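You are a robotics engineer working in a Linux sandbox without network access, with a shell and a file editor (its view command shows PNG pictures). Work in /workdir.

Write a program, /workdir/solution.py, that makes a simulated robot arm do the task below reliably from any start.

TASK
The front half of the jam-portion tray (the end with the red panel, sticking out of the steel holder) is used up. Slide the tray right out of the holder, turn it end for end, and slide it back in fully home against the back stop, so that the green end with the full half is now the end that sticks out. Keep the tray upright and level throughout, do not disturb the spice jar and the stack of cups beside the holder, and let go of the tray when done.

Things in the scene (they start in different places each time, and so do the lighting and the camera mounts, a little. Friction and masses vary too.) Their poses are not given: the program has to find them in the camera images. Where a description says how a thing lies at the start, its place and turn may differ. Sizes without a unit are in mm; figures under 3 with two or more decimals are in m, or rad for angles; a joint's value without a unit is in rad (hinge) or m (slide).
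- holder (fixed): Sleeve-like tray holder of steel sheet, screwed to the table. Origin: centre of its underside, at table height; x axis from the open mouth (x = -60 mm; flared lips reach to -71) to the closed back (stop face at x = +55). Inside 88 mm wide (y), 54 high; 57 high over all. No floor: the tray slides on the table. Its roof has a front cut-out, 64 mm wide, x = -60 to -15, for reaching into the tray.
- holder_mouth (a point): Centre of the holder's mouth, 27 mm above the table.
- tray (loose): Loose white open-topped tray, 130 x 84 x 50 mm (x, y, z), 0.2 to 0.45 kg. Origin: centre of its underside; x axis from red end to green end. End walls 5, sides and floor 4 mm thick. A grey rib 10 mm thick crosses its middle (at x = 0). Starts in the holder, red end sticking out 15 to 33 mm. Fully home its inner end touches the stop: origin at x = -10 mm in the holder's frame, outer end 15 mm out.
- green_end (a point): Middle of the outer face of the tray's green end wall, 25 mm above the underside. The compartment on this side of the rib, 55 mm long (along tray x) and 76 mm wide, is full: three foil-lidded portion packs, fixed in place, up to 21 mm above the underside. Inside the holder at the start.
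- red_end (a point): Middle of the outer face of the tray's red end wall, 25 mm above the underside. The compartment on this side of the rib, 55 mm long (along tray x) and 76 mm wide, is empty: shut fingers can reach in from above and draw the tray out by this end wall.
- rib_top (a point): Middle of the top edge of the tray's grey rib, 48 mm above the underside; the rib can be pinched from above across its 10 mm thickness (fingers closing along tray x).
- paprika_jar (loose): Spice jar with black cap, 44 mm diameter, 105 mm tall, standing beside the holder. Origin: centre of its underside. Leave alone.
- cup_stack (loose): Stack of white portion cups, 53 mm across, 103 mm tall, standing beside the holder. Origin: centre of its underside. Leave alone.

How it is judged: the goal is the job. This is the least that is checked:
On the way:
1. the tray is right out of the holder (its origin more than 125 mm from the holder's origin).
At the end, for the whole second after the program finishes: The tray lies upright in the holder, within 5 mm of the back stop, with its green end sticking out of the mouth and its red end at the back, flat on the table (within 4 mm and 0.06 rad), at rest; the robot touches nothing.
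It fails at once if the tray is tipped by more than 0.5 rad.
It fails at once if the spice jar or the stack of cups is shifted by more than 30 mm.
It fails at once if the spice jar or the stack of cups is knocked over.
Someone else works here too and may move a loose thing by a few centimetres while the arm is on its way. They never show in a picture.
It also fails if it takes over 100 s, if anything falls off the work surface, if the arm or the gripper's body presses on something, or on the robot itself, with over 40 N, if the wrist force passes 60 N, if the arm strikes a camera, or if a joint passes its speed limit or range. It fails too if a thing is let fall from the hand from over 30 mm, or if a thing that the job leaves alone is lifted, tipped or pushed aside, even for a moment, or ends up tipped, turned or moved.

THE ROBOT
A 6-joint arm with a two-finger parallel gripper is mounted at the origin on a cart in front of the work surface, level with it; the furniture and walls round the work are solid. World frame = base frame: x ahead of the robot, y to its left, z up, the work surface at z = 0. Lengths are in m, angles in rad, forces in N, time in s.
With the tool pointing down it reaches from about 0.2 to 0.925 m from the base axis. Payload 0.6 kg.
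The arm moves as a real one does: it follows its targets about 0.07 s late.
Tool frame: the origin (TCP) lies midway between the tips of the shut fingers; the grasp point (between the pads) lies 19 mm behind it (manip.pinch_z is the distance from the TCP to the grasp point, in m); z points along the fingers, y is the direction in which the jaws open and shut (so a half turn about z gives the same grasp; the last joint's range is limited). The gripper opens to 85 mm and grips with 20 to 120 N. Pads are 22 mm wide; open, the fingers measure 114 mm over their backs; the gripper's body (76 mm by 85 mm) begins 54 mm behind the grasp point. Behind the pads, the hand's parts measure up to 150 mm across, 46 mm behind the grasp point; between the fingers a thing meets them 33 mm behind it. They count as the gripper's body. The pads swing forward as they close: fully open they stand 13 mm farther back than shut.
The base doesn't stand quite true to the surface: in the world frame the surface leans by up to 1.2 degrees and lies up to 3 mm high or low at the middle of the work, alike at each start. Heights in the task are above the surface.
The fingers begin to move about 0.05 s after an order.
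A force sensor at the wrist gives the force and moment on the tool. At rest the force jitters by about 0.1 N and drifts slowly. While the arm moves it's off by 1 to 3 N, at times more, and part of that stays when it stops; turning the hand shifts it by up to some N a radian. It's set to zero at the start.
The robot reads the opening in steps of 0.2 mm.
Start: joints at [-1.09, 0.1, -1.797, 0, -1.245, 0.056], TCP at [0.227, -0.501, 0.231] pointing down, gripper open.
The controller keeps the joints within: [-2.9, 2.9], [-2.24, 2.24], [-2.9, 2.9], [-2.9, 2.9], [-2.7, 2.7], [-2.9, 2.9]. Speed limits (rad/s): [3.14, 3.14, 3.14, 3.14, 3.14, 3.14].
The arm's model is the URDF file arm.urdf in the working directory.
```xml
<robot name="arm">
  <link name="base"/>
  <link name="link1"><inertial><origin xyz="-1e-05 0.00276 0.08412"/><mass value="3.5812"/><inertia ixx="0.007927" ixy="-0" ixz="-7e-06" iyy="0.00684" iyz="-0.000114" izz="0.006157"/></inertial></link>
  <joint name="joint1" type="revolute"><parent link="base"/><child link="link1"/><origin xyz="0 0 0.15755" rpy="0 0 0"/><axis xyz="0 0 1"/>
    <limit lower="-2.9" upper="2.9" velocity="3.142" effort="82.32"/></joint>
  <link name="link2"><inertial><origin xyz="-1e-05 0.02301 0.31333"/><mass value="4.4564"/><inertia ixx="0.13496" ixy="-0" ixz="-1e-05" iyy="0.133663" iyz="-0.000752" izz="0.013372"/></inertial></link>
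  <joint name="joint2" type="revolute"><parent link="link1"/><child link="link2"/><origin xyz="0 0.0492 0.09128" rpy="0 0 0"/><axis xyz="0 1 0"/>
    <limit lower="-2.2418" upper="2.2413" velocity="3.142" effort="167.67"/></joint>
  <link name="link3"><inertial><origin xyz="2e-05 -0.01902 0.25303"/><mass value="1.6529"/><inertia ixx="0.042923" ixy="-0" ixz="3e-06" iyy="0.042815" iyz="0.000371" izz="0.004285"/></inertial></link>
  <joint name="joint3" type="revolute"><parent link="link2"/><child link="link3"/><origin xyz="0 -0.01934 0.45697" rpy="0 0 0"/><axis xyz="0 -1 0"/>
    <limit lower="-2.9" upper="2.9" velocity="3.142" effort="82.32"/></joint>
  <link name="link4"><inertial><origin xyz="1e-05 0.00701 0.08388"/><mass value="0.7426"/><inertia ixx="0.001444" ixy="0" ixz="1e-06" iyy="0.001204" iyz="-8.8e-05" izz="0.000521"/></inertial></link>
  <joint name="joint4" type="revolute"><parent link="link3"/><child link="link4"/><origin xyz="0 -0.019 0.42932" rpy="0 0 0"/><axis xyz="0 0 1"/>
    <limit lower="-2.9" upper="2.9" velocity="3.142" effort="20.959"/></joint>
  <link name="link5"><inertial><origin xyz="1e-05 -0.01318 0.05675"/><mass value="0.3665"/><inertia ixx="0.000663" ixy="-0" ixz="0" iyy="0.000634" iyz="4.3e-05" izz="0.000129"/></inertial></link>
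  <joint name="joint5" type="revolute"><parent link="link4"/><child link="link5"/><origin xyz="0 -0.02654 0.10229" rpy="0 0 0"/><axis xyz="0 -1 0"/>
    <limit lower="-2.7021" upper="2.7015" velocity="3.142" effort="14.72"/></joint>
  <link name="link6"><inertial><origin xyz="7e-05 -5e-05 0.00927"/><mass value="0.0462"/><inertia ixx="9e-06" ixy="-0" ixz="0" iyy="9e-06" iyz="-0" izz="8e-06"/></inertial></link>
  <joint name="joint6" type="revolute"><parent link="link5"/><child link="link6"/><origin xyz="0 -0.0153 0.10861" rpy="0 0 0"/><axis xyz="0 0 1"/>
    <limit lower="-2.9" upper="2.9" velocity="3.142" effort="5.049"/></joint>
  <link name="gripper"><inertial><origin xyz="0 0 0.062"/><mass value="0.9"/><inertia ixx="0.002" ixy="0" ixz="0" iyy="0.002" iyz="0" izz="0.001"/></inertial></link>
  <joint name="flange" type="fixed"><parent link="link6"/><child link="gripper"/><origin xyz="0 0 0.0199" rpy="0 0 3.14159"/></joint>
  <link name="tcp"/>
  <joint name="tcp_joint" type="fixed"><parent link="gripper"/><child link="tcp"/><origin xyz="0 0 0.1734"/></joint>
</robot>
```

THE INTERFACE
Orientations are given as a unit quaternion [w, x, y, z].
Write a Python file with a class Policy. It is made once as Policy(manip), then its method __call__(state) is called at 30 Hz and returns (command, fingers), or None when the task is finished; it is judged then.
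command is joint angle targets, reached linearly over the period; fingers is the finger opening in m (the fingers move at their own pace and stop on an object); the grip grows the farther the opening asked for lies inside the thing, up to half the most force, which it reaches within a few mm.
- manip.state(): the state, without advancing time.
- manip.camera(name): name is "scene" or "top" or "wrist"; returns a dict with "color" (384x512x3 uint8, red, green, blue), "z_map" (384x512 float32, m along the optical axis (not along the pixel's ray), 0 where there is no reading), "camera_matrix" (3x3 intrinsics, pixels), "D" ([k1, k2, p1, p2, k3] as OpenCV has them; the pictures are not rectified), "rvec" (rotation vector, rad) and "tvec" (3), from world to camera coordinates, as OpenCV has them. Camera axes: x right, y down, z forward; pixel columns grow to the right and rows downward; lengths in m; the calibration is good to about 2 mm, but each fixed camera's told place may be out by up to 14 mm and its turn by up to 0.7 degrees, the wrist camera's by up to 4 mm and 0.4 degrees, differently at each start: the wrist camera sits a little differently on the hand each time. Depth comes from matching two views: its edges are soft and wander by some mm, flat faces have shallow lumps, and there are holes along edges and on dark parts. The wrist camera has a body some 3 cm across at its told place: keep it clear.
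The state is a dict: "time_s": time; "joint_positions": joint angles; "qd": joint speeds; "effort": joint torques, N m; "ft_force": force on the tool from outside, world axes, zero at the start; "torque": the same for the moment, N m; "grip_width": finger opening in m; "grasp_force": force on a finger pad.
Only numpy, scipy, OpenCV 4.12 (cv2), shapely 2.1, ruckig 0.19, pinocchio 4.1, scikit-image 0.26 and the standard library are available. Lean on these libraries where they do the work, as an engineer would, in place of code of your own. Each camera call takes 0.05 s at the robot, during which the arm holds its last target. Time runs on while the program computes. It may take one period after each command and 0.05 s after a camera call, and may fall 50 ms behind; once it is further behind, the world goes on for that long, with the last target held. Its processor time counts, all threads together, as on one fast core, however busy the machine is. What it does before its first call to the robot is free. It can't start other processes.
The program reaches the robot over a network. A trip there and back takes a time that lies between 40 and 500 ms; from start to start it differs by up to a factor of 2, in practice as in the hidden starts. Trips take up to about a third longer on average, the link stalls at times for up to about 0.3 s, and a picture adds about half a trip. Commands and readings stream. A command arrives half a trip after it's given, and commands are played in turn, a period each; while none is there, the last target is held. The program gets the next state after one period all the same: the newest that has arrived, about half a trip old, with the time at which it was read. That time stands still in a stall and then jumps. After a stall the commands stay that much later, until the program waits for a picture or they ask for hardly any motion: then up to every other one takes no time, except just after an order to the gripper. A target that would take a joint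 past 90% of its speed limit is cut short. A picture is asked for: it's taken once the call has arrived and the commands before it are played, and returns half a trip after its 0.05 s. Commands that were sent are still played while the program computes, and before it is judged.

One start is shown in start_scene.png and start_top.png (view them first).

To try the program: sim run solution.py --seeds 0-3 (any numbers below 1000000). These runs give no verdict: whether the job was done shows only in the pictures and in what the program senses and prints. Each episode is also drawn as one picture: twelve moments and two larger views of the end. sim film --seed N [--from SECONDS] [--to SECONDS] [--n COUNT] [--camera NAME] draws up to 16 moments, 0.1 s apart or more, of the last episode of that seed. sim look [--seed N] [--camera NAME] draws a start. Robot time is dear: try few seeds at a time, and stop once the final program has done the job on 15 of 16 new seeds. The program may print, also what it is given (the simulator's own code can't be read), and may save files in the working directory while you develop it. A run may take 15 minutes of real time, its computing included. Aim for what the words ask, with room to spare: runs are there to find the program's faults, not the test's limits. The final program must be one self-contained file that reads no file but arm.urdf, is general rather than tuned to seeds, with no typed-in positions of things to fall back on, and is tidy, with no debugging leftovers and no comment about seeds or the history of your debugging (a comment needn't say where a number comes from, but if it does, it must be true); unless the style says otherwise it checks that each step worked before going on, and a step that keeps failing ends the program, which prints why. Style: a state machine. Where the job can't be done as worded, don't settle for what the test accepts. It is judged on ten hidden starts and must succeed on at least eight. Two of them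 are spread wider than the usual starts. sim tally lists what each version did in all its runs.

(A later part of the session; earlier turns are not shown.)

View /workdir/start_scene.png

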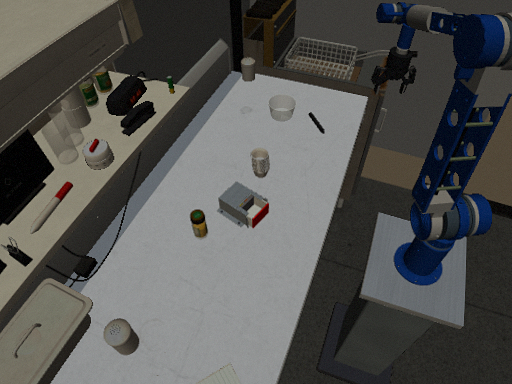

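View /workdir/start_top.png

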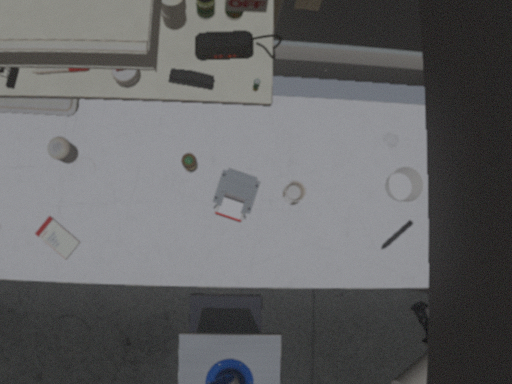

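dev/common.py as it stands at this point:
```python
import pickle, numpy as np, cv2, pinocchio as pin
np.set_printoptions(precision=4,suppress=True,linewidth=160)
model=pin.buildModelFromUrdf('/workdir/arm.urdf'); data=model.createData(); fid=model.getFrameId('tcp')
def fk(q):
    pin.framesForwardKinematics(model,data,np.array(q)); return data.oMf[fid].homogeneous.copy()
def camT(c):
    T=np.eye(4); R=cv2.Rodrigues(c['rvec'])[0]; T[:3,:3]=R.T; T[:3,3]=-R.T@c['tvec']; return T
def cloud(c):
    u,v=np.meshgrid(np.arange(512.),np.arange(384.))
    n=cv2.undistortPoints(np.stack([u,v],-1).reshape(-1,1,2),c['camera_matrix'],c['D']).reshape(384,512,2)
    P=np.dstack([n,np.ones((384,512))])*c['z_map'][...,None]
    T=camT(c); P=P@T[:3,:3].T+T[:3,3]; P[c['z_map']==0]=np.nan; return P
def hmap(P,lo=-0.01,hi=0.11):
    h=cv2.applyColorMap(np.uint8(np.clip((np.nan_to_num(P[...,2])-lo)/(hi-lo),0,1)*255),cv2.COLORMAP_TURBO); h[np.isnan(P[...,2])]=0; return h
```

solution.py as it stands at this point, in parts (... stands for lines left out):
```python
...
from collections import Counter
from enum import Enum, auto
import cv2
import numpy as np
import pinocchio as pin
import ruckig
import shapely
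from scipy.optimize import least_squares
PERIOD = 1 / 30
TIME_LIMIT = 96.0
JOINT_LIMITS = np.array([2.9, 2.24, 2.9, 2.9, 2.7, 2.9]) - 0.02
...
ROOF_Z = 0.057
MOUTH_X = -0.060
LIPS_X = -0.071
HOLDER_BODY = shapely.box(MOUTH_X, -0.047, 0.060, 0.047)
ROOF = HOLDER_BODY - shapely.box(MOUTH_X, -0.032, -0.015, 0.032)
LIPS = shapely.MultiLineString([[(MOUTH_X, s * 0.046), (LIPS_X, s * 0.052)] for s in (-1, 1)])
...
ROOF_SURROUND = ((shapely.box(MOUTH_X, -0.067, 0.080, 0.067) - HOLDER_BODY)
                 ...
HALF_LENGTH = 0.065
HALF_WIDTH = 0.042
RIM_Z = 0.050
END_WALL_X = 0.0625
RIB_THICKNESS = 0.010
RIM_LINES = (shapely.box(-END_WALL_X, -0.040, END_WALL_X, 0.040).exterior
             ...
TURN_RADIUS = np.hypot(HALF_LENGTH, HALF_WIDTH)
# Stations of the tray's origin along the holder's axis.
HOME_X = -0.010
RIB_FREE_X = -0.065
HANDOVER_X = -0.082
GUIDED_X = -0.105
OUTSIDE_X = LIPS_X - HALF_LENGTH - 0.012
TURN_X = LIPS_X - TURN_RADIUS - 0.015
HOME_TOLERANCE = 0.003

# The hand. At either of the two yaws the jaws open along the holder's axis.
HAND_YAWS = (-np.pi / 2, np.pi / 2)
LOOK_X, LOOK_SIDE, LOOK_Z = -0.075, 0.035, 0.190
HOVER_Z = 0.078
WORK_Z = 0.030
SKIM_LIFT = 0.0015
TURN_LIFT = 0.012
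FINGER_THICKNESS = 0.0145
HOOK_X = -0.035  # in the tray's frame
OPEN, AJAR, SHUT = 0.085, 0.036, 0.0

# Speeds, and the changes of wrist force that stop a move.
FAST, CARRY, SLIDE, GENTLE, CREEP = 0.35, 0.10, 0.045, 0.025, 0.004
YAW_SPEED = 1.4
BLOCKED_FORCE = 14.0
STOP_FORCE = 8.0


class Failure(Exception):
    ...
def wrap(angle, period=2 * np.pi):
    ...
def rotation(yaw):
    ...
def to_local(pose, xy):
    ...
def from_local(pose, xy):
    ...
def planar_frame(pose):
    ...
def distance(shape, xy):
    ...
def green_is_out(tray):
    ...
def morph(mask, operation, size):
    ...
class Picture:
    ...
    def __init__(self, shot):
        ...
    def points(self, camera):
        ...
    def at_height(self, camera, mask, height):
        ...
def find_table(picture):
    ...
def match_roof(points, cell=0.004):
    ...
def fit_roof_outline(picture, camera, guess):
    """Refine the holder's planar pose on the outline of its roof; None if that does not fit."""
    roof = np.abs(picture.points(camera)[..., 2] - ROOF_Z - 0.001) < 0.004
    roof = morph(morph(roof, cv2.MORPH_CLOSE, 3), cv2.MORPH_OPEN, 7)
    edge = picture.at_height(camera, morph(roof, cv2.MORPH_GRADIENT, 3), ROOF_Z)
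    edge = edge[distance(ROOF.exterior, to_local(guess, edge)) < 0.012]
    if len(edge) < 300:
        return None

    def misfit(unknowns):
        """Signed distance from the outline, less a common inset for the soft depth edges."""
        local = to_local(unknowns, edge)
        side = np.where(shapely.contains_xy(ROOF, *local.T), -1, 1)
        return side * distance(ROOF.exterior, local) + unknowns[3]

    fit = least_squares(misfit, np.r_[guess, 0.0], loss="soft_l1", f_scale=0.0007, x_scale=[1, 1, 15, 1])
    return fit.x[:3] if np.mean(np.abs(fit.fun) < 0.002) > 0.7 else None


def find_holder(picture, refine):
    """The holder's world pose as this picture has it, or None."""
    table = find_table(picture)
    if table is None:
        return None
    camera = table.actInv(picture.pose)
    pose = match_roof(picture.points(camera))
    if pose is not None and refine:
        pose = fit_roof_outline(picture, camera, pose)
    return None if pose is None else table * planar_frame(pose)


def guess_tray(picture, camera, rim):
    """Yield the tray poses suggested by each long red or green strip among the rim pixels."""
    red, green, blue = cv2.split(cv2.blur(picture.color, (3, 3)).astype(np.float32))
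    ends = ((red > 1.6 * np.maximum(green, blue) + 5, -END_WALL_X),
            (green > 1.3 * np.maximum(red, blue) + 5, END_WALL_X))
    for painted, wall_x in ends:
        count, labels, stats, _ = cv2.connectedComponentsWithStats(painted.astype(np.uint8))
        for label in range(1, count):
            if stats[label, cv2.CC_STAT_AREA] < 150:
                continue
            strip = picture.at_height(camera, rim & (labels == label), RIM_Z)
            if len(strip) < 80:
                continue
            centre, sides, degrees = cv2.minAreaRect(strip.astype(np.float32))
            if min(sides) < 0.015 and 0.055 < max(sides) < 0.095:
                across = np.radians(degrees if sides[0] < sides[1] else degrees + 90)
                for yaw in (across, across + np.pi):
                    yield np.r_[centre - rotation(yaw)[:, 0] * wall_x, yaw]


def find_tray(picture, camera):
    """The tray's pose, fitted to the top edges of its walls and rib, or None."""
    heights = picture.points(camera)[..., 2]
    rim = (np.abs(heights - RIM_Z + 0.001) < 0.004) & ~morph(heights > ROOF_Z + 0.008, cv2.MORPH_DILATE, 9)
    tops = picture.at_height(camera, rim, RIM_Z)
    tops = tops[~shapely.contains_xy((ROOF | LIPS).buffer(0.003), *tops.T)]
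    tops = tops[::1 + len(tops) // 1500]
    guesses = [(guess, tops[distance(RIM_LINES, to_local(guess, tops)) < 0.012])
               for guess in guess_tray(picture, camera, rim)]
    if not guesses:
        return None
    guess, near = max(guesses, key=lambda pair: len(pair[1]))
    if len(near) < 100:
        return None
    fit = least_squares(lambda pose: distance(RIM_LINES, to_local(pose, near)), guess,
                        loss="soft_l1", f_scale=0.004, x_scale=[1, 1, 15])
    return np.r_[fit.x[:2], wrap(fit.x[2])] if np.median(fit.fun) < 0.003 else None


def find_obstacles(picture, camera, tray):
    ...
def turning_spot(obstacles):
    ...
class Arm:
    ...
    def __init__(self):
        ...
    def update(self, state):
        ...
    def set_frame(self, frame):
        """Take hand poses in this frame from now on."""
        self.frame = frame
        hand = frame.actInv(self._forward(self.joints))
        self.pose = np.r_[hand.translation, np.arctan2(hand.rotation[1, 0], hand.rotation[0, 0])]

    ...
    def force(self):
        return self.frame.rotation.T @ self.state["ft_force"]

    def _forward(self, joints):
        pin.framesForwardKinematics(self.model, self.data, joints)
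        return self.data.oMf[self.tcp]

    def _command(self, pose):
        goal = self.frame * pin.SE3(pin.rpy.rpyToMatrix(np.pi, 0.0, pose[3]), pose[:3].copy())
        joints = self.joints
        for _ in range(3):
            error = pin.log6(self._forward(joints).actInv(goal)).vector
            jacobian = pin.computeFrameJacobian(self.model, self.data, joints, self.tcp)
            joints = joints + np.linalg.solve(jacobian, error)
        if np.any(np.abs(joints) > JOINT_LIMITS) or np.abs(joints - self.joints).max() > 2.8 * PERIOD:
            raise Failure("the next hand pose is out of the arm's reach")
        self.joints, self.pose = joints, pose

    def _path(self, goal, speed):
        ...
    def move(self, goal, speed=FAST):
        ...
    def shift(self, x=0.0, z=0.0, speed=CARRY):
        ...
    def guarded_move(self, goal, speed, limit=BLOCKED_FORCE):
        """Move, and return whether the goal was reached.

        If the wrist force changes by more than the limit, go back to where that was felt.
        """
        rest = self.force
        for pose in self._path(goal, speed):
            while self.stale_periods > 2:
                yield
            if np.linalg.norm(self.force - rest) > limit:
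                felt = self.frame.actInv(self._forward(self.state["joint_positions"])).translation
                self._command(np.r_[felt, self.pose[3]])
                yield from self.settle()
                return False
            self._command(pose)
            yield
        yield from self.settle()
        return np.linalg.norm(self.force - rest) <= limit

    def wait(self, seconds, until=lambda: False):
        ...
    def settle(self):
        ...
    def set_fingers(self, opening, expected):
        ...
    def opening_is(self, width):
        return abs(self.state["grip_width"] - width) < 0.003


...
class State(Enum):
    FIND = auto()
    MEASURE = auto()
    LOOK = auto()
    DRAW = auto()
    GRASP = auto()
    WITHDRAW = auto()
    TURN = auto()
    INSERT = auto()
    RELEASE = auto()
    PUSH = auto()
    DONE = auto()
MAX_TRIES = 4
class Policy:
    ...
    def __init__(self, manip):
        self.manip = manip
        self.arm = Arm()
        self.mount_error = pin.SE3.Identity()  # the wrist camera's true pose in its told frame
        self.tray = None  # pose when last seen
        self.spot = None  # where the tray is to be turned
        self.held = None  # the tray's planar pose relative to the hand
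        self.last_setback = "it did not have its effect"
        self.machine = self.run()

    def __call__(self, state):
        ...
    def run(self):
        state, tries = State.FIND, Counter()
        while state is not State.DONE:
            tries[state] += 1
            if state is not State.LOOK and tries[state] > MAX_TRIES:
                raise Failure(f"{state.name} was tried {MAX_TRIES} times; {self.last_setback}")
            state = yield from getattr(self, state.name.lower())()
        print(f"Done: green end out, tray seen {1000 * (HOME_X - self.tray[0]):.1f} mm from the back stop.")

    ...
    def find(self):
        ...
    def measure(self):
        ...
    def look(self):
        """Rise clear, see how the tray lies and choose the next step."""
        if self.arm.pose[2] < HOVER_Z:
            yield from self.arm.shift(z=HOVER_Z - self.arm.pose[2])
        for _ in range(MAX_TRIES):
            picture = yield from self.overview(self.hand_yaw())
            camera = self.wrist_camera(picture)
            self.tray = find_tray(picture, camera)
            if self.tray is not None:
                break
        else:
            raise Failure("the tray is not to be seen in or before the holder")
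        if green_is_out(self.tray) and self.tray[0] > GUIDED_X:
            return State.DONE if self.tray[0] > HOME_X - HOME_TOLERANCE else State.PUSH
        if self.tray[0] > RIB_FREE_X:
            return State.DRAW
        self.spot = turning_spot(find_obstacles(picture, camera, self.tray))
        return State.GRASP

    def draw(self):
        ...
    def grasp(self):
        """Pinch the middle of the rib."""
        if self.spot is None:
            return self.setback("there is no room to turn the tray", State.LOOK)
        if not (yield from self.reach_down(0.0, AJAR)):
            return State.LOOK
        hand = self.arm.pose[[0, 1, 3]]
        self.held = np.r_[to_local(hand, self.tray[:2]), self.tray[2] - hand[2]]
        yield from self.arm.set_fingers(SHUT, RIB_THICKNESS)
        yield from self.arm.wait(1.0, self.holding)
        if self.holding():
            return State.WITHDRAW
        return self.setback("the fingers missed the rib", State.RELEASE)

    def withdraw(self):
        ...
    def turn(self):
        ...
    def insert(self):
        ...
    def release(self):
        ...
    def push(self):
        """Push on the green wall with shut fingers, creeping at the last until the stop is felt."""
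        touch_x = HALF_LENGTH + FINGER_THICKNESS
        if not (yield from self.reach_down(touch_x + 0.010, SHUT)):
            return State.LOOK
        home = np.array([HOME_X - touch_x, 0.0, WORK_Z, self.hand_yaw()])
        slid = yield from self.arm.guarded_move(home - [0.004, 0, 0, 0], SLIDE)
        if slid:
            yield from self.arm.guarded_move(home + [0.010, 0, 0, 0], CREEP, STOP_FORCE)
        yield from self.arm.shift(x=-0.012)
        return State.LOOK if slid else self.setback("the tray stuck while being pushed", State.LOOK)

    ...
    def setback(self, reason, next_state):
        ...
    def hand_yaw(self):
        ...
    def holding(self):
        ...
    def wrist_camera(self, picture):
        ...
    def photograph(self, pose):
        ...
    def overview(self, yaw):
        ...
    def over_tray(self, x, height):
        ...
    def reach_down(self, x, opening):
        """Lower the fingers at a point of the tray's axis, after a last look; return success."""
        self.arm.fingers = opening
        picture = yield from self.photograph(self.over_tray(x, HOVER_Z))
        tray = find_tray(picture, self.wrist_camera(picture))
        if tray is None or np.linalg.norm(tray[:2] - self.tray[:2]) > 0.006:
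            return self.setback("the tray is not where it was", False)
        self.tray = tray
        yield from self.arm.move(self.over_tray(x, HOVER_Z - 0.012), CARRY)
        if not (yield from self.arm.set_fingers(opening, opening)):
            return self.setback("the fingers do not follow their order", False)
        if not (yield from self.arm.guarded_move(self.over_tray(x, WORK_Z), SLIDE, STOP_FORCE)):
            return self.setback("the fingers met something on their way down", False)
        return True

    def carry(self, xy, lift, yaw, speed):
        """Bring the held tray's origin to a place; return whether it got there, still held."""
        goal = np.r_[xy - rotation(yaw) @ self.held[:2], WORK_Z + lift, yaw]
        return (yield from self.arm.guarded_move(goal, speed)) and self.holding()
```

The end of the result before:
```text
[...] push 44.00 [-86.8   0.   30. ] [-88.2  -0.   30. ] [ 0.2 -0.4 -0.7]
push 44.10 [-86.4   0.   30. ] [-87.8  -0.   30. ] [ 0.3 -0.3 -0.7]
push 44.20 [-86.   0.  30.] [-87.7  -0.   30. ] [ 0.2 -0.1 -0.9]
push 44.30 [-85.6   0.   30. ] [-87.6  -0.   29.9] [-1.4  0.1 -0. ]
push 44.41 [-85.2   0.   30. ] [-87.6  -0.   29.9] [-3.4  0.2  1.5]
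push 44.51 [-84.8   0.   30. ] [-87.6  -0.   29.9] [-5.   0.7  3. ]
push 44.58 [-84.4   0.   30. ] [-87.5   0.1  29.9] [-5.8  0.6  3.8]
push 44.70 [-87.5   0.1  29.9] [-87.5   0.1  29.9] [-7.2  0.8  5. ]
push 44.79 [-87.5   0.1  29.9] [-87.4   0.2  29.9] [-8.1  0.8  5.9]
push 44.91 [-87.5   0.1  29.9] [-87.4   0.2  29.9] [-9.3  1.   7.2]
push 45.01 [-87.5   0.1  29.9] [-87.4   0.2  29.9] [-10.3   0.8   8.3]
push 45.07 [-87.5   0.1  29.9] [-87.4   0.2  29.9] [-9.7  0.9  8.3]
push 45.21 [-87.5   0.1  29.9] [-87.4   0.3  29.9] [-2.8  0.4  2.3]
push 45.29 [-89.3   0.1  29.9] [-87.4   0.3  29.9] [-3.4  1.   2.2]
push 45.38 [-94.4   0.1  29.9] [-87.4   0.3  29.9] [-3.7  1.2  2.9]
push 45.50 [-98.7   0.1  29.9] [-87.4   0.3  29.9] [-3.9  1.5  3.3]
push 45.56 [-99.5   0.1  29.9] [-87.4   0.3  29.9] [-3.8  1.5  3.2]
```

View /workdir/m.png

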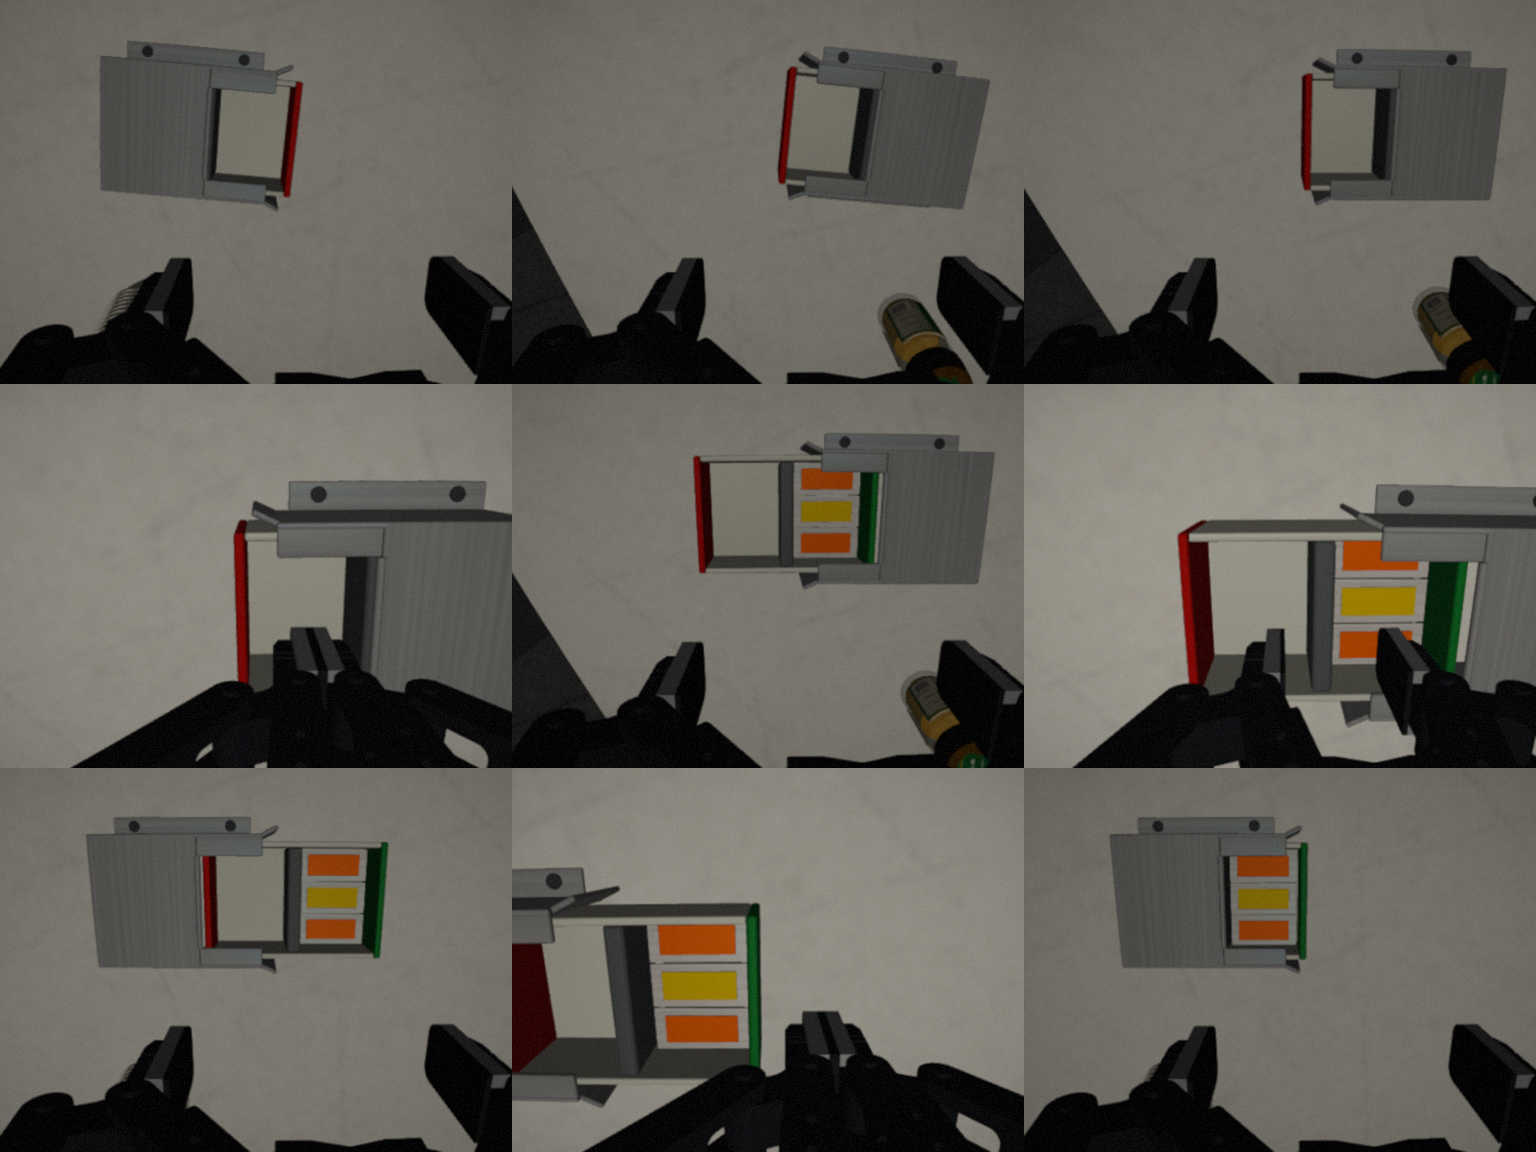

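```bash
cd /workdir; python3 - <<'E'
s=open('solution.py').read()
def rep(a,b):
    global s
    assert s.count(a)==1,(a,s.count(a)); s=s.replace(a,b)
rep("0.35, 0.10, 0.045, 0.025, 0.004","0.35, 0.10, 0.040, 0.025, 0.004")
rep("0.055 < max(sides)","0.046 < max(sides)")
rep('''    guesses = [(guess, tops[distance(RIM_LINES, to_local(guess, tops)) < 0.012])
               for guess in guess_tray(picture, camera, rim)]
    if not guesses:
        return None
    guess, near = max(guesses, key=lambda pair: len(pair[1]))
    if len(near) < 100:
        return None
    fit = least_squares(lambda pose: distance(RIM_LINES, to_local(pose, near)), guess,
                        loss="soft_l1", f_scale=0.004, x_scale=[1, 1, 15])
    return np.r_[fit.x[:2], wrap(fit.x[2])] if np.median(fit.fun) < 0.003 else None
''','''
    def misfit(pose, xy):
        return distance(RIM_LINES, to_local(pose, xy))

    pose = max(guess_tray(picture, camera, rim), default=None,
               key=lambda guess: np.sum(misfit(guess, tops) < 0.012))
    if pose is None:
        return None
    for reach in (0.024, 0.007):
        near = tops[misfit(pose, tops) < reach]
        if len(near) < 100:
            return None
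        pose = least_squares(misfit, pose, args=(near,), loss="soft_l1", f_scale=0.004, x_scale=[1, 1, 15]).x
    return pose if np.median(misfit(pose, near)) < 0.003 else None
''')
rep('''        hand = frame.actInv(self._forward(self.joints))
        self.pose = np.r_[hand.translation, np.arctan2(hand.rotation[1, 0], hand.rotation[0, 0])]
''','''        self.pose = self._hand_pose(self.joints)
''')
rep('''    def _command(self''','''    def _hand_pose(self, joints):
        hand = self.frame.actInv(self._forward(joints))
        return np.r_[hand.translation, np.arctan2(hand.rotation[1, 0], hand.rotation[0, 0])]

    def _command(self''')
rep('''                felt = self.frame.actInv(self._forward(self.state["joint_positions"])).translation
                self._command(np.r_[felt, self.pose[3]])
''','''                yield from self.move(self._hand_pose(self.state["joint_positions"]))
''')
rep('''- width) < 0.003''','''- width) < 0.004''')
rep('''        self.held = None  # the tray's planar pose relative to the hand
''','''        self.stop_felt = False
''')
rep('''        hand = self.arm.pose[[0, 1, 3]]
        self.held = np.r_[to_local(hand, self.tray[:2]), self.tray[2] - hand[2]]
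''','')
rep("np.r_[xy - rotation(yaw) @ self.held[:2], WORK_Z","np.r_[xy, WORK_Z")
rep('''            return State.DONE if self.tray[0] > HOME_X - HOME_TOLERANCE else State.PUSH
''','''            home = self.stop_felt and self.tray[0] > HOME_X - HOME_TOLERANCE
            return State.DONE if home else State.PUSH
''')
rep("        if self.spot is None:","        if self.spot is None and not green_is_out(self.tray):")
rep('''home - [0.004, 0, 0, 0], SLIDE)
        if slid:
            yield from self.arm.guarded_move(home + [0.010, 0, 0, 0], CREEP, STOP_FORCE)
''','''home - [0.003, 0, 0, 0], GENTLE)
        if slid:
            self.stop_felt = not (yield from self.arm.guarded_move(home + [0.012, 0, 0, 0], CREEP, STOP_FORCE))
''')
rep("self.over_tray(x, WORK_Z), SLIDE","self.over_tray(x, WORK_Z), GENTLE")
rep('''print(f"Done: green end out, tray seen {1000 * (HOME_X - self.tray[0]):.1f} mm from the back stop.")''','''print("Done: the tray is against the back stop with its green end out.")''')
open('solution.py','w').write(s)
E
cat > dev/c.py <<'E'
from common import *
import glob,sys
sys.path.insert(0,'.'); import solution as S
_r=cv2.minAreaRect; L=[]
def mar(p):
    r=_r(p); L.append(tuple(round(1000*v) for v in sorted(r[1]))); return r
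cv2.minAreaRect=mar
for f in sys.argv[1:]:
    d=pickle.load(open(f,'rb')); H=pin.SE3(d['H']); C=pin.SE3(d['C']); print(f)
    for n,c,st in d['shots']:
        if n!='wrist': continue
        p=S.Picture(c); L.clear(); t=S.find_tray(p,H.actInv(p.pose*C)); print('  ',None if t is None else (t*[1000,1000,57.3]).round(1),L)
E
python3 dev/c.py data/r_30170.pkl && cat solution.py dev/tail.py > dev/logged.py && sim run dev/logged.py --seeds 1-3;  sim run dev/logged.py --seeds 7
```

```text
data/r_30170.pkl
   [-12.7  -0.4 360. ] [(5, 82)]
   [-12.9   0.  359.2] [(5, 80)]
   [-13.5   0.1 359.3] [(5, 80)]
   [-12.9   0.9   0.5] [(5, 70)]
   [-81.7   2.    0.2] [(6, 81), (6, 65)]
   [-82.1   2.4   0.7] [(6, 71), (7, 52)]
   [-81.8  -0.7 179.7] [(5, 65), (7, 81)]
   [-82.9  -1.2 180.1] [(4, 67), (5, 71)]
   [ -9.   -0.1 179.7] [(4, 79)]
seed 1: ran (53.51 s, 0.7 s of it while the program computed)
  peaks (forces smoothed over 0.04 s; joint_speed as a share of its limit): {'wrist_N': 14.97, 'joint_speed': 0.43}
  printed:
      0.0 find F [0. 0. 0.] [0. 0. 0.] w 85.3 g 0 
      7.0 measure F [-2.6 -1.3 -2. ] [3.9 5.6 4.9] w 85.1 g 0 (array([ 0.6537,  0.1507, -0.0012]), array([ 0.3 ,  0.69, 22.61]))
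       tray [-22.1  -0.1   0.4]
      8.5 look F [-1.2  1.6 -1.3] [0.5 3.6 1. ] w 85.1 g 0 
       tray [-21.6   0.8   0.4]
     16.1 draw F [-1.6  0.5 -1.7] [1.6 3.2 2.9] w 0.0 g 0 
       tray [-81.9   0.5   0.6]
     18.1 look F [-1.6  1.3 -2.4] [1.9 3.9 1.7] w 85.1 g 0 
       tray [-82.1   0.8   0.7]
     23.5 grasp F [-1.9 -0.5 -2. ] [6.5 2.6 2.8] w 8.4 g 62 
     26.4 withdraw F [-0.7  1.2 -4.9] [1.1 2.6 2.8] w 8.4 g 61 
     30.6 turn F [-1.2 -0.5 -4.9] [ 2.6  2.9 -1.9] w 8.4 g 61 [-0.16338863  0.        ]
     34.7 insert F [-0.9 -0.6 -4.5] [ 0.7  0.8 -2.6] w 8.4 g 61 
     35.5 release F [-0.9 -0.3 -3.9] [0.7 0.2 0.7] w 35.5 g 0 
       tray [-82.    0.2 180.3]
     37.6 look F [-2.  -1.8 -2. ] [0.8 1.8 2.4] w 85.1 g 0 
       tray [-83.4  -0.7 180. ]
     49.4 push F [-11.   -1.1  -1.4] [ 1.6  2.3 10.7] w -0.0 g 2 
       tray [ -8.6   0.3 179.9]
     51.5 look F [-3.  -1.1 -1.1] [1.8 2.2 4. ] w 85.1 g 0 
    Done: the tray is against the back stop with its green end out.
    data/r_27873.pkl
seed 2: ran (50.46 s, 0.62 s of it while the program computed)
  peaks (forces smoothed over 0.04 s; joint_speed as a share of its limit): {'wrist_N': 13.45, 'joint_speed': 0.43}
  printed:
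      0.0 find F [0. 0. 0.] [0. 0. 0.] w 85.3 g 0 
      6.8 measure F [-2.8 -2.6 -2.9] [2.  3.3 2.7] w 85.1 g 0 (array([ 0.6345, -0.0275, -0.0026]), array([ -0.27,   0.73, -21.79]))
       tray [-17.6  -0.1  -1. ]
      7.9 look F [-2.  -0.9 -0.7] [1.  0.5 1.1] w 85.1 g 0 
       tray [-17.9  -0.  359.5]
     15.0 draw F [-2.  -1.4 -2. ] [1.5 1.7 1.4] w 0.0 g 0 
       tray [-81.5   1.  359.1]
     16.9 look F [-1.7 -1.7 -1.5] [0.9 1.3 1.6] w 85.1 g 0 
       tray [-82.1   1.5 359.5]
     21.8 grasp F [-2.2 -1.4 -1.6] [7.7 1.3 1.8] w 8.4 g 62 
     24.5 withdraw F [-1.4 -0.5 -4.7] [0.3 0.9 1.9] w 8.4 g 61 
     28.5 turn F [-1.8 -1.8 -5.9] [ 1.6  1.5 -2. ] w 8.4 g 61 [-0.16338863  0.        ]
     32.7 insert F [-1.1 -1.6 -4.5] [ 0.7  0.3 -2.7] w 8.4 g 61 
     33.4 release F [-0.7 -0.9 -4.2] [ 0.5 -0.3  0.2] w 35.0 g 0 
       tray [-81.6  -0.5 179.6]
     35.4 look F [-1.8 -1.6 -1.4] [1.5 1.1 1.2] w 85.1 g 0 
       tray [-83.2  -1.4 180.1]
     46.6 push F [-11.   -2.2  -2. ] [1.4 1.  8.3] w -0.0 g 0 
       tray [-8.700e+00 -1.000e-01  1.796e+02]
     48.6 look F [-1.5 -2.5 -2. ] [1.9 0.7 1.9] w 85.1 g 0 
    Done: the tray is against the back stop with its green end out.
    data/r_24054.pkl
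seed 3: ran (51.47 s, 0.68 s of it while the program computed)
  peaks (forces smoothed over 0.04 s; joint_speed as a share of its limit): {'wrist_N': 13.71, 'joint_speed': 0.43}
  printed:
      0.0 find F [0. 0. 0.] [0. 0. 0.] w 85.3 g 0 
      6.5 measure F [-2.1 -4.3 -3.2] [3.  1.8 2.9] w 85.1 g 0 (array([ 6.652e-01, -5.270e-02, -4.000e-04]), array([0.07, 0.78, 3.7 ]))
       tray [-25.7   0.7   0.1]
      7.8 look F [-1.1 -1.  -0.7] [ 0.5 -0.1 -0.1] w 85.1 g 0 
       tray [-25.5   0.9   0.3]
     15.1 draw F [-1.8 -1.9 -2.3] [1.4 0.9 0.9] w 0.0 g 0 
       tray [-81.8   1.1 360.6]
     17.1 look F [-2.9 -2.1 -1.7] [1.4 0.9 1.1] w 85.1 g 0 
       tray [-82.2   1.2   0.3]
     22.3 grasp F [-2.2 -2.5 -2. ] [4.3 1.1 3.2] w 8.4 g 62 
     25.0 withdraw F [-1.2 -1.6 -5.1] [0.8 0.7 3.2] w 8.4 g 61 
     29.1 turn F [-1.6 -1.6 -6.5] [ 1.7  1.6 -3.1] w 8.4 g 61 [-0.16338863  0.        ]
     33.2 insert F [-0.6 -1.  -5.1] [ 1.1  0.9 -3.4] w 8.4 g 61 
     33.9 release F [-0.2 -0.2 -4.6] [0.5 0.6 0.1] w 32.7 g 0 
       tray [-8.190e+01 -1.000e-01  1.798e+02]
     36.0 look F [-0.8 -1.1 -2.1] [2.3 1.9 1.1] w 85.1 g 0 
       tray [-83.5  -1.  180.3]
     47.5 push F [-10.4  -1.8  -2.1] [2.1 2.5 9.1] w -0.0 g 1 
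       tray [ -8.5   0.7 180.3]
     49.5 look F [-1.2 -2.5 -2. ] [1.4 0.9 1.4] w 85.1 g 0 
    Done: the tray is against the back stop with its green end out.
    data/r_45000.pkl
seed 1 drawn, picture: /workdir/pics/film_9_1.png
seed 2 drawn, picture: /workdir/pics/film_9_2.png
seed 3 drawn, picture: /workdir/pics/film_9_3.png
3 run
seed 7: ran (54.0 s, 0.55 s of it while the program computed)
  peaks (forces smoothed over 0.04 s; joint_speed as a share of its limit): {'wrist_N': 12.71, 'joint_speed': 0.43}
  printed:
      0.0 find F [0. 0. 0.] [0. 0. 0.] w 85.3 g 0 
      7.8 measure F [-2.7 -4.6 -3.4] [3.5 3.6 2.3] w 85.1 g 0 (array([ 0.5334,  0.2213, -0.0006]), array([ -0.16,   0.69, -14.37]))
       tray [-22.7   0.2  -0.5]
      9.2 look F [-1.4 -0.7 -0.7] [-0.4  0.6  0.3] w 85.1 g 0 
       tray [-22.4   0.7 360.2]
     16.6 draw F [-2.8 -1.7 -1.4] [2.6 0.8 2.3] w 0.0 g 0 
       tray [-81.5   1.    0.2]
     18.6 look F [-2.5 -2.2 -2.2] [1.2 0.8 1.6] w 85.1 g 0 
       tray [-82.    1.2   0.3]
     24.0 grasp F [-2.7 -1.7 -1.3] [5.  2.2 1.1] w 8.4 g 62 
     26.8 withdraw F [-1.6 -1.3 -3.4] [0.1 0.6 0.9] w 8.4 g 61 
     31.0 turn F [-2.3 -1.5 -4.4] [ 1.8  1.6 -0.8] w 8.4 g 61 [-0.16338863  0.        ]
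     35.1 insert F [-0.8 -1.1 -3.2] [ 0.6  0.5 -1.7] w 8.4 g 61 
     36.2 release F [-0.3 -1.  -2.7] [ 0.4 -0.2  0.3] w 35.0 g 0 
       tray [-81.2  -1.  179.9]
     38.2 look F [-0.8 -1.5 -2.4] [1.4 1.8 2.8] w 85.1 g 0 
       tray [-82.7  -1.2 179.9]
     49.9 push F [-10.8  -3.3  -1.6] [1.9 0.8 6.6] w -0.0 g 1 
       tray [ -9.   -0.4 179.8]
     52.0 look F [-2.5 -1.7 -2. ] [1.4 1.1 1.3] w 85.1 g 0 
    Done: the tray is against the back stop with its green end out.
    data/r_64201.pkl
seed 7 drawn, picture: /workdir/pics/film_10_7.png
1 run
```

```bash
cd /workdir; sed -i 's/HOME_TOLERANCE = 0.003/HOME_TOLERANCE = 0.002/' solution.py
cat > dev/fault.py <<'E'

_Q=Policy
class Policy(_Q):
    n1=n2=0
    def look(s):
        r=yield from super().look(); s.n1+=1
        if s.n1==2: s.tray=s.tray+[-0.03,0,0]
        return r
    def carry(s,xy,lift,yaw,speed):
        if s.cur=='insert' and s.n2<2: s.n2+=1; xy=(xy[0],0.006)
        return (yield from super().carry(xy,lift,yaw,speed))
E
cat solution.py dev/tail.py dev/fault.py > dev/faulty.py; sim run dev/faulty.py --seeds 10
cat > dev/d.py <<'E'
from common import *
import glob,sys
sys.path.insert(0,'.'); import solution as S
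_r=cv2.matchTemplate; L=[]
def mt(*a):
    r=_r(*a); L.append(r); return r
cv2.matchTemplate=mt
for f in glob.glob('data/r_*'):
    d=pickle.load(open(f,'rb')); H=pin.SE3(d['H']); o=[]
    for n,c,st in d['shots'][:3]:
        L.clear(); h=H.actInv(S.find_holder(S.Picture(c),False)); M=np.max(L,0); i=np.unravel_index(M.argmax(),M.shape); b=M.max(); M[max(0,i[0]-30):i[0]+30,max(0,i[1]-30):i[1]+30]=0
        o.append('%s %.2f/%.2f %s %.1f'%(n,b,M.max(),(h.translation[:2]*1000).round(),np.degrees(pin.rpy.matrixToRpy(h.rotation)[2])))
    print(o)
E
python3 dev/d.py
```

```text
seed 10: ran (66.18 s, 0.85 s of it while the program computed)
  peaks (forces smoothed over 0.04 s; joint_speed as a share of its limit): {'wrist_N': 36.7, 'joint_speed': 0.43}
  printed:
      0.0 find F [0. 0. 0.] [0. 0. 0.] w 85.3 g 0 
      6.7 measure F [-2.2 -3.4 -2.7] [2.5 2.4 2.8] w 85.1 g 0 (array([ 0.6275, -0.1903, -0.0043]), array([ -0.22,   0.78, -18.46]))
       tray [-19.    0.7   0. ]
      8.0 look F [ 0.2 -1.1 -0.3] [1.2 0.1 0.7] w 85.1 g 0 
       tray [-18.9   0.2  -0.3]
     15.2 draw F [-1.3 -1.9 -2.2] [2.5 0.8 1.7] w 0.0 g 0 
       tray [-81.8   1.1 360. ]
     17.2 look F [-0.5 -2.  -1.5] [2.2 2.  1.6] w 85.1 g 0 
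       tray [-83.3   1.3 358.9]
    Setback at 18.9 s: the tray is not where it was.
     18.9 grasp F [-0.6 -2.3 -2.9] [2.1 0.8 1. ] w 36.0 g 0 
       tray [-81.8   0.9 359.8]
     20.6 look F [-1.9 -3.1 -3.3] [2.6 1.3 1.3] w 85.1 g 0 
       tray [-82.1   1.7   0.1]
     25.6 grasp F [-1.2 -2.2 -2.1] [2.4 1.  1.7] w 8.7 g 62 
     28.2 withdraw F [-1.2 -1.5 -4.5] [1.9 0.3 1.8] w 8.7 g 61 
     32.2 turn F [-1.  -1.6 -5. ] [ 1.8  1.6 -1.7] w 8.7 g 61 [-0.16338863  0.        ]
    Setback at 36.0 s: the tray stuck or slipped on its way in.
     36.0 insert F [-29.4 -11.6  -4.2] [ 0.9  0.6 20.3] w 8.7 g 61 
     36.8 release F [-0.6 -0.4 -3.5] [0.6 0.7 0.5] w 36.0 g 0 
       tray [-137.8    3.2  179.6]
     38.8 look F [-1.2 -2.9 -1.9] [1.3 0.8 2. ] w 85.1 g 0 
       tray [-138.2    3.1  180. ]
     43.7 grasp F [-1.9 -2.  -1.5] [1.8 1.4 1. ] w 8.4 g 62 
     45.0 withdraw F [-0.6 -0.8 -4. ] [1.5 1.  2.4] w 8.4 g 62 
     48.2 insert F [-0.8 -0.9 -4.1] [ 0.8  0.7 -2.4] w 8.4 g 62 
     49.0 release F [-0.3 -0.3 -3.5] [0.4 0.3 0.3] w 34.2 g 0 
       tray [-82.   -0.3 179.7]
     50.9 look F [-1.2 -1.4 -1.6] [1.1 1.1 1.8] w 85.1 g 0 
       tray [-83.5  -0.8 179.6]
     62.2 push F [-10.   -1.9  -2. ] [1.6 1.6 8.4] w -0.0 g 0 
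       tray [ -8.7  -0.8 179.7]
     64.2 look F [-1.6 -1.3 -1.4] [1.1 1.5 1.7] w 85.1 g 0 
    Done: the tray is against the back stop with its green end out.
    data/r_45267.pkl
seed 10 drawn, picture: /workdir/pics/film_11_10.png
1 run
['top 0.92/0.29 [  1. -11.] 0.3', 'wrist 0.85/0.06 [4. 1.] 0.3', 'wrist 0.83/0.10 [ 4. -1.] 0.3']
['top 0.93/0.24 [11.  8.] 1.8', 'wrist 0.87/0.08 [7. 4.] 1.8', 'wrist 0.89/0.13 [ 9. -5.] -2.2']
['top 0.90/0.26 [-2. 20.] -2.6', 'wrist 0.84/0.08 [11.  3.] 1.4', 'wrist 0.84/0.16 [ 3. -3.] 1.4']
['top 0.91/0.28 [6. 3.] 5.2', 'wrist 0.87/0.06 [8. 5.] 1.2', 'wrist 0.88/0.13 [ 7. -3.] 1.2']
['top 0.93/0.26 [-4.  0.] -1.6', 'wrist 0.86/0.06 [7. 3.] -1.6', 'wrist 0.84/0.18 [ 5. -5.] -1.6']
['top 0.91/0.19 [-1.  7.] 2.5', 'wrist 0.89/0.06 [11.  3.] -1.5', 'wrist 0.87/0.17 [ 6. -3.] -1.5']
```

```bash
cd /workdir; python3 - <<'E'
s=open('solution.py').read()
a=s.index("    edge = edge[distance(ROOF.exterior"); b=s.index("def find_holder")
s=s[:a]+'''
    def misfit(unknowns, xy):
        """Signed distance from the outline, less a common inset for the soft depth edges."""
        local = to_local(unknowns, xy)
        side = np.where(shapely.contains_xy(ROOF, *local.T), -1, 1)
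        return side * distance(ROOF.exterior, local) + unknowns[3]

    fit = np.r_[guess, 0.0]
    for reach in (0.024, 0.008):
        near = edge[np.abs(misfit(fit, edge)) < reach]
        if len(near) < 300:
            return None
        fit = least_squares(misfit, fit, args=(near,), loss="soft_l1", f_scale=0.0007, x_scale=[1, 1, 15, 1]).x
    return fit[:3] if np.mean(np.abs(misfit(fit, near)) < 0.002) > 0.7 else None


'''+s[b:]
open('solution.py','w').write(s)
E
cat > dev/e.py <<'E'
from common import *
import glob,sys
sys.path.insert(0,'.'); import solution as S
rng=np.random.default_rng(0)
for f in glob.glob('data/r_*'):
    d=pickle.load(open(f,'rb')); H=pin.SE3(d['H']); C=pin.SE3(d['C']); R=[]
    for n,c,st in d['shots'][1:]:
        p=S.Picture(c); cam=H.actInv(p.pose*C)
        if cam.translation[2]<.3: continue
        for k in range(4): R.append(S.fit_roof_outline(p,cam,rng.uniform(-1,1,3)*[.017,.008,.08]))
    print(sum(r is None for r in R),np.abs([r for r in R if r is not None]).max(0)*[1e3,1e3,57.3])
E
python3 dev/e.py; sed -n 395,610p solution.py
```

```text
0 [0.37   0.364  0.4687]
0 [0.2267 0.1667 0.3093]
0 [0.0903 0.3725 0.3453]
0 [0.3201 0.1757 0.2665]
0 [0.2296 0.1568 0.1898]
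0 [0.32   0.1796 0.1914]
    DRAW = auto()
    GRASP = auto()
    WITHDRAW = auto()
    TURN = auto()
    INSERT = auto()
    RELEASE = auto()
    PUSH = auto()
    DONE = auto()


MAX_TRIES = 4


class Policy:
    """Each state is a generator method of the same name that returns the next state."""

    def __init__(self, manip):
        self.manip = manip
        self.arm = Arm()
        self.mount_error = pin.SE3.Identity()  # the wrist camera's true pose in its told frame
        self.tray = None  # pose when last seen
        self.spot = None  # where the tray is to be turned
        self.stop_felt = False
        self.last_setback = "it did not have its effect"
        self.machine = self.run()

    def __call__(self, state):
        self.arm.update(state)
        try:
            if state["time_s"] > TIME_LIMIT:
                raise Failure("out of time")
            next(self.machine)
        except StopIteration:
            return None
        except Failure as failure:
            print(f"Giving up: {failure}.")
            return None
        return self.arm.joints, self.arm.fingers

    def run(self):
        state, tries = State.FIND, Counter()
        while state is not State.DONE:
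            tries[state] += 1
            if state is not State.LOOK and tries[state] > MAX_TRIES:
                raise Failure(f"{state.name} was tried {MAX_TRIES} times; {self.last_setback}")
            state = yield from getattr(self, state.name.lower())()
        print("Done: the tray is against the back stop with its green end out.")

    # States

    def find(self):
        """Find the holder roughly with a fixed camera."""
        yield from self.arm.settle()
        for name in ("top", "scene"):
            holder = find_holder(Picture(self.manip.camera(name)), refine=False)
            if holder is not None:
                self.arm.set_frame(holder)
                return State.MEASURE
        return self.setback("no fixed camera shows the holder", State.FIND)

    def measure(self):
        """Measure the holder from two opposite hand yaws, whose mounting errors cancel."""
        views = []
        for yaw in sorted(HAND_YAWS, key=lambda yaw: abs(yaw - self.arm.pose[3])):
            picture = yield from self.overview(yaw)
            seen = find_holder(picture, refine=True)
            if seen is None:
                return self.setback("the wrist camera does not show the holder", State.FIND)
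            views.append((picture.pose, seen))
        holder = pin.SE3.Interpolate(*(seen for _, seen in views), 0.5)
        errors = [told.actInv(holder * seen.actInv(told)) for told, seen in views]
        self.mount_error = pin.SE3.Interpolate(*errors, 0.5)
        self.arm.set_frame(holder)
        return State.LOOK

    def look(self):
        """Rise clear, see how the tray lies and choose the next step."""
        if self.arm.pose[2] < HOVER_Z:
            yield from self.arm.shift(z=HOVER_Z - self.arm.pose[2])
        for _ in range(MAX_TRIES):
            picture = yield from self.overview(self.hand_yaw())
            camera = self.wrist_camera(picture)
            self.tray = find_tray(picture, camera)
            if self.tray is not None:
                break
        else:
            raise Failure("the tray is not to be seen in or before the holder")
        if green_is_out(self.tray) and self.tray[0] > GUIDED_X:
            home = self.stop_felt and self.tray[0] > HOME_X - HOME_TOLERANCE
            return State.DONE if home else State.PUSH
        if self.tray[0] > RIB_FREE_X:
            return State.DRAW
        self.spot = turning_spot(find_obstacles(picture, camera, self.tray))
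        return State.GRASP

    def draw(self):
        """Hook shut fingers behind the red wall and draw the tray out until its rib is free."""
        if not (yield from self.reach_down(HOOK_X, SHUT)):
            return State.LOOK
        goal = self.arm.pose.copy()
        goal[0] = HANDOVER_X - END_WALL_X + 0.0025 + FINGER_THICKNESS
        drawn = yield from self.arm.guarded_move(goal, SLIDE)
        yield from self.arm.shift(x=0.010)
        return State.LOOK if drawn else self.setback("the tray stuck while being drawn", State.LOOK)

    def grasp(self):
        """Pinch the middle of the rib."""
        if self.spot is None and not green_is_out(self.tray):
            return self.setback("there is no room to turn the tray", State.LOOK)
        if not (yield from self.reach_down(0.0, AJAR)):
            return State.LOOK
        yield from self.arm.set_fingers(SHUT, RIB_THICKNESS)
        yield from self.arm.wait(1.0, self.holding)
        if self.holding():
            return State.WITHDRAW
        return self.setback("the fingers missed the rib", State.RELEASE)

    def withdraw(self):
        """Slide the tray along the holder's axis until it is clear of the lips."""
        yaw = self.hand_yaw()
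        for x, speed in ((self.tray[0], GENTLE), (min(self.tray[0], OUTSIDE_X), SLIDE)):
            if not (yield from self.carry((x, 0.0), SKIM_LIFT, yaw, speed)):
                return self.setback("the tray stuck or slipped on its way out", State.RELEASE)
        return State.INSERT if green_is_out(self.tray) else State.TURN

    def turn(self):
        """Turn the tray end for end just above the table."""
        for yaw in (self.hand_yaw(), -self.hand_yaw()):
            if not (yield from self.carry(self.spot, TURN_LIFT, yaw, CARRY)):
                return self.setback("the tray met something or slipped in the turn", State.RELEASE)
        return State.INSERT

    def insert(self):
        """Line the tray up and slide it in until the holder's walls guide it."""
        for x, speed in ((OUTSIDE_X, SLIDE), (HANDOVER_X, GENTLE)):
            if not (yield from self.carry((x, 0.0), SKIM_LIFT, self.hand_yaw(), speed)):
                yield from self.arm.shift(x=-0.015, speed=SLIDE)
                return self.setback("the tray stuck or slipped on its way in", State.RELEASE)
        return State.RELEASE

    def release(self):
        """Set the tray on the table and let go of the rib."""
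        goal = self.arm.pose.copy()
        goal[2] = WORK_Z
        yield from self.arm.guarded_move(goal, GENTLE)
        if (yield from self.arm.set_fingers(AJAR, AJAR)):
            return State.LOOK
        return self.setback("the fingers do not open", State.RELEASE)

    def push(self):
        """Push on the green wall with shut fingers, creeping at the last until the stop is felt."""
        touch_x = HALF_LENGTH + FINGER_THICKNESS
        if not (yield from self.reach_down(touch_x + 0.010, SHUT)):
            return State.LOOK
        home = np.array([HOME_X - touch_x, 0.0, WORK_Z, self.hand_yaw()])
        slid = yield from self.arm.guarded_move(home - [0.003, 0, 0, 0], GENTLE)
        if slid:
            self.stop_felt = not (yield from self.arm.guarded_move(home + [0.012, 0, 0, 0], CREEP, STOP_FORCE))
        yield from self.arm.shift(x=-0.012)
        return State.LOOK if slid else self.setback("the tray stuck while being pushed", State.LOOK)

    # Shared steps

    def setback(self, reason, next_state):
        print(f"Setback at {self.arm.state['time_s']:.1f} s: {reason}.")
        self.last_setback = reason
        return next_state

    def hand_yaw(self):
        """The nearer of the two working yaws."""
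        return min(HAND_YAWS, key=lambda yaw: abs(yaw - self.arm.pose[3]))

    def holding(self):
        return self.arm.opening_is(RIB_THICKNESS) and self.arm.state["grasp_force"] > 10.0

    def wrist_camera(self, picture):
        """The wrist camera's corrected pose in the holder's frame."""
        return self.arm.frame.actInv(picture.pose * self.mount_error)

    def photograph(self, pose):
        yield from self.arm.move(pose)
        yield from self.arm.settle()
        return Picture(self.manip.camera("wrist"))

    def overview(self, yaw):
        """Photograph the holder and the table before it, from well above the jar and the cups."""
        self.arm.fingers = OPEN
        return (yield from self.photograph([LOOK_X, -LOOK_SIDE * np.sin(yaw), LOOK_Z, yaw]))

    def over_tray(self, x, height):
        """The hand pose, square to the tray, at a point of the tray's axis."""
        return np.r_[from_local(self.tray, (x, 0.0)), height, self.hand_yaw() + wrap(self.tray[2], np.pi)]

    def reach_down(self, x, opening):
        """Lower the fingers at a point of the tray's axis, after a last look; return success."""
        self.arm.fingers = opening
        picture = yield from self.photograph(self.over_tray(x, HOVER_Z))
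        tray = find_tray(picture, self.wrist_camera(picture))
        if tray is None or np.linalg.norm(tray[:2] - self.tray[:2]) > 0.006:
            return self.setback("the tray is not where it was", False)
        self.tray = tray
        yield from self.arm.move(self.over_tray(x, HOVER_Z - 0.012), CARRY)
        if not (yield from self.arm.set_fingers(opening, opening)):
            return self.setback("the fingers do not follow their order", False)
        if not (yield from self.arm.guarded_move(self.over_tray(x, WORK_Z), GENTLE, STOP_FORCE)):
            return self.setback("the fingers met something on their way down", False)
        return True

    def carry(self, xy, lift, yaw, speed):
        """Bring the held tray's origin to a place; return whether it got there, still held."""
        goal = np.r_[xy, WORK_Z + lift, yaw]
        return (yield from self.arm.guarded_move(goal, speed)) and self.holding()
```

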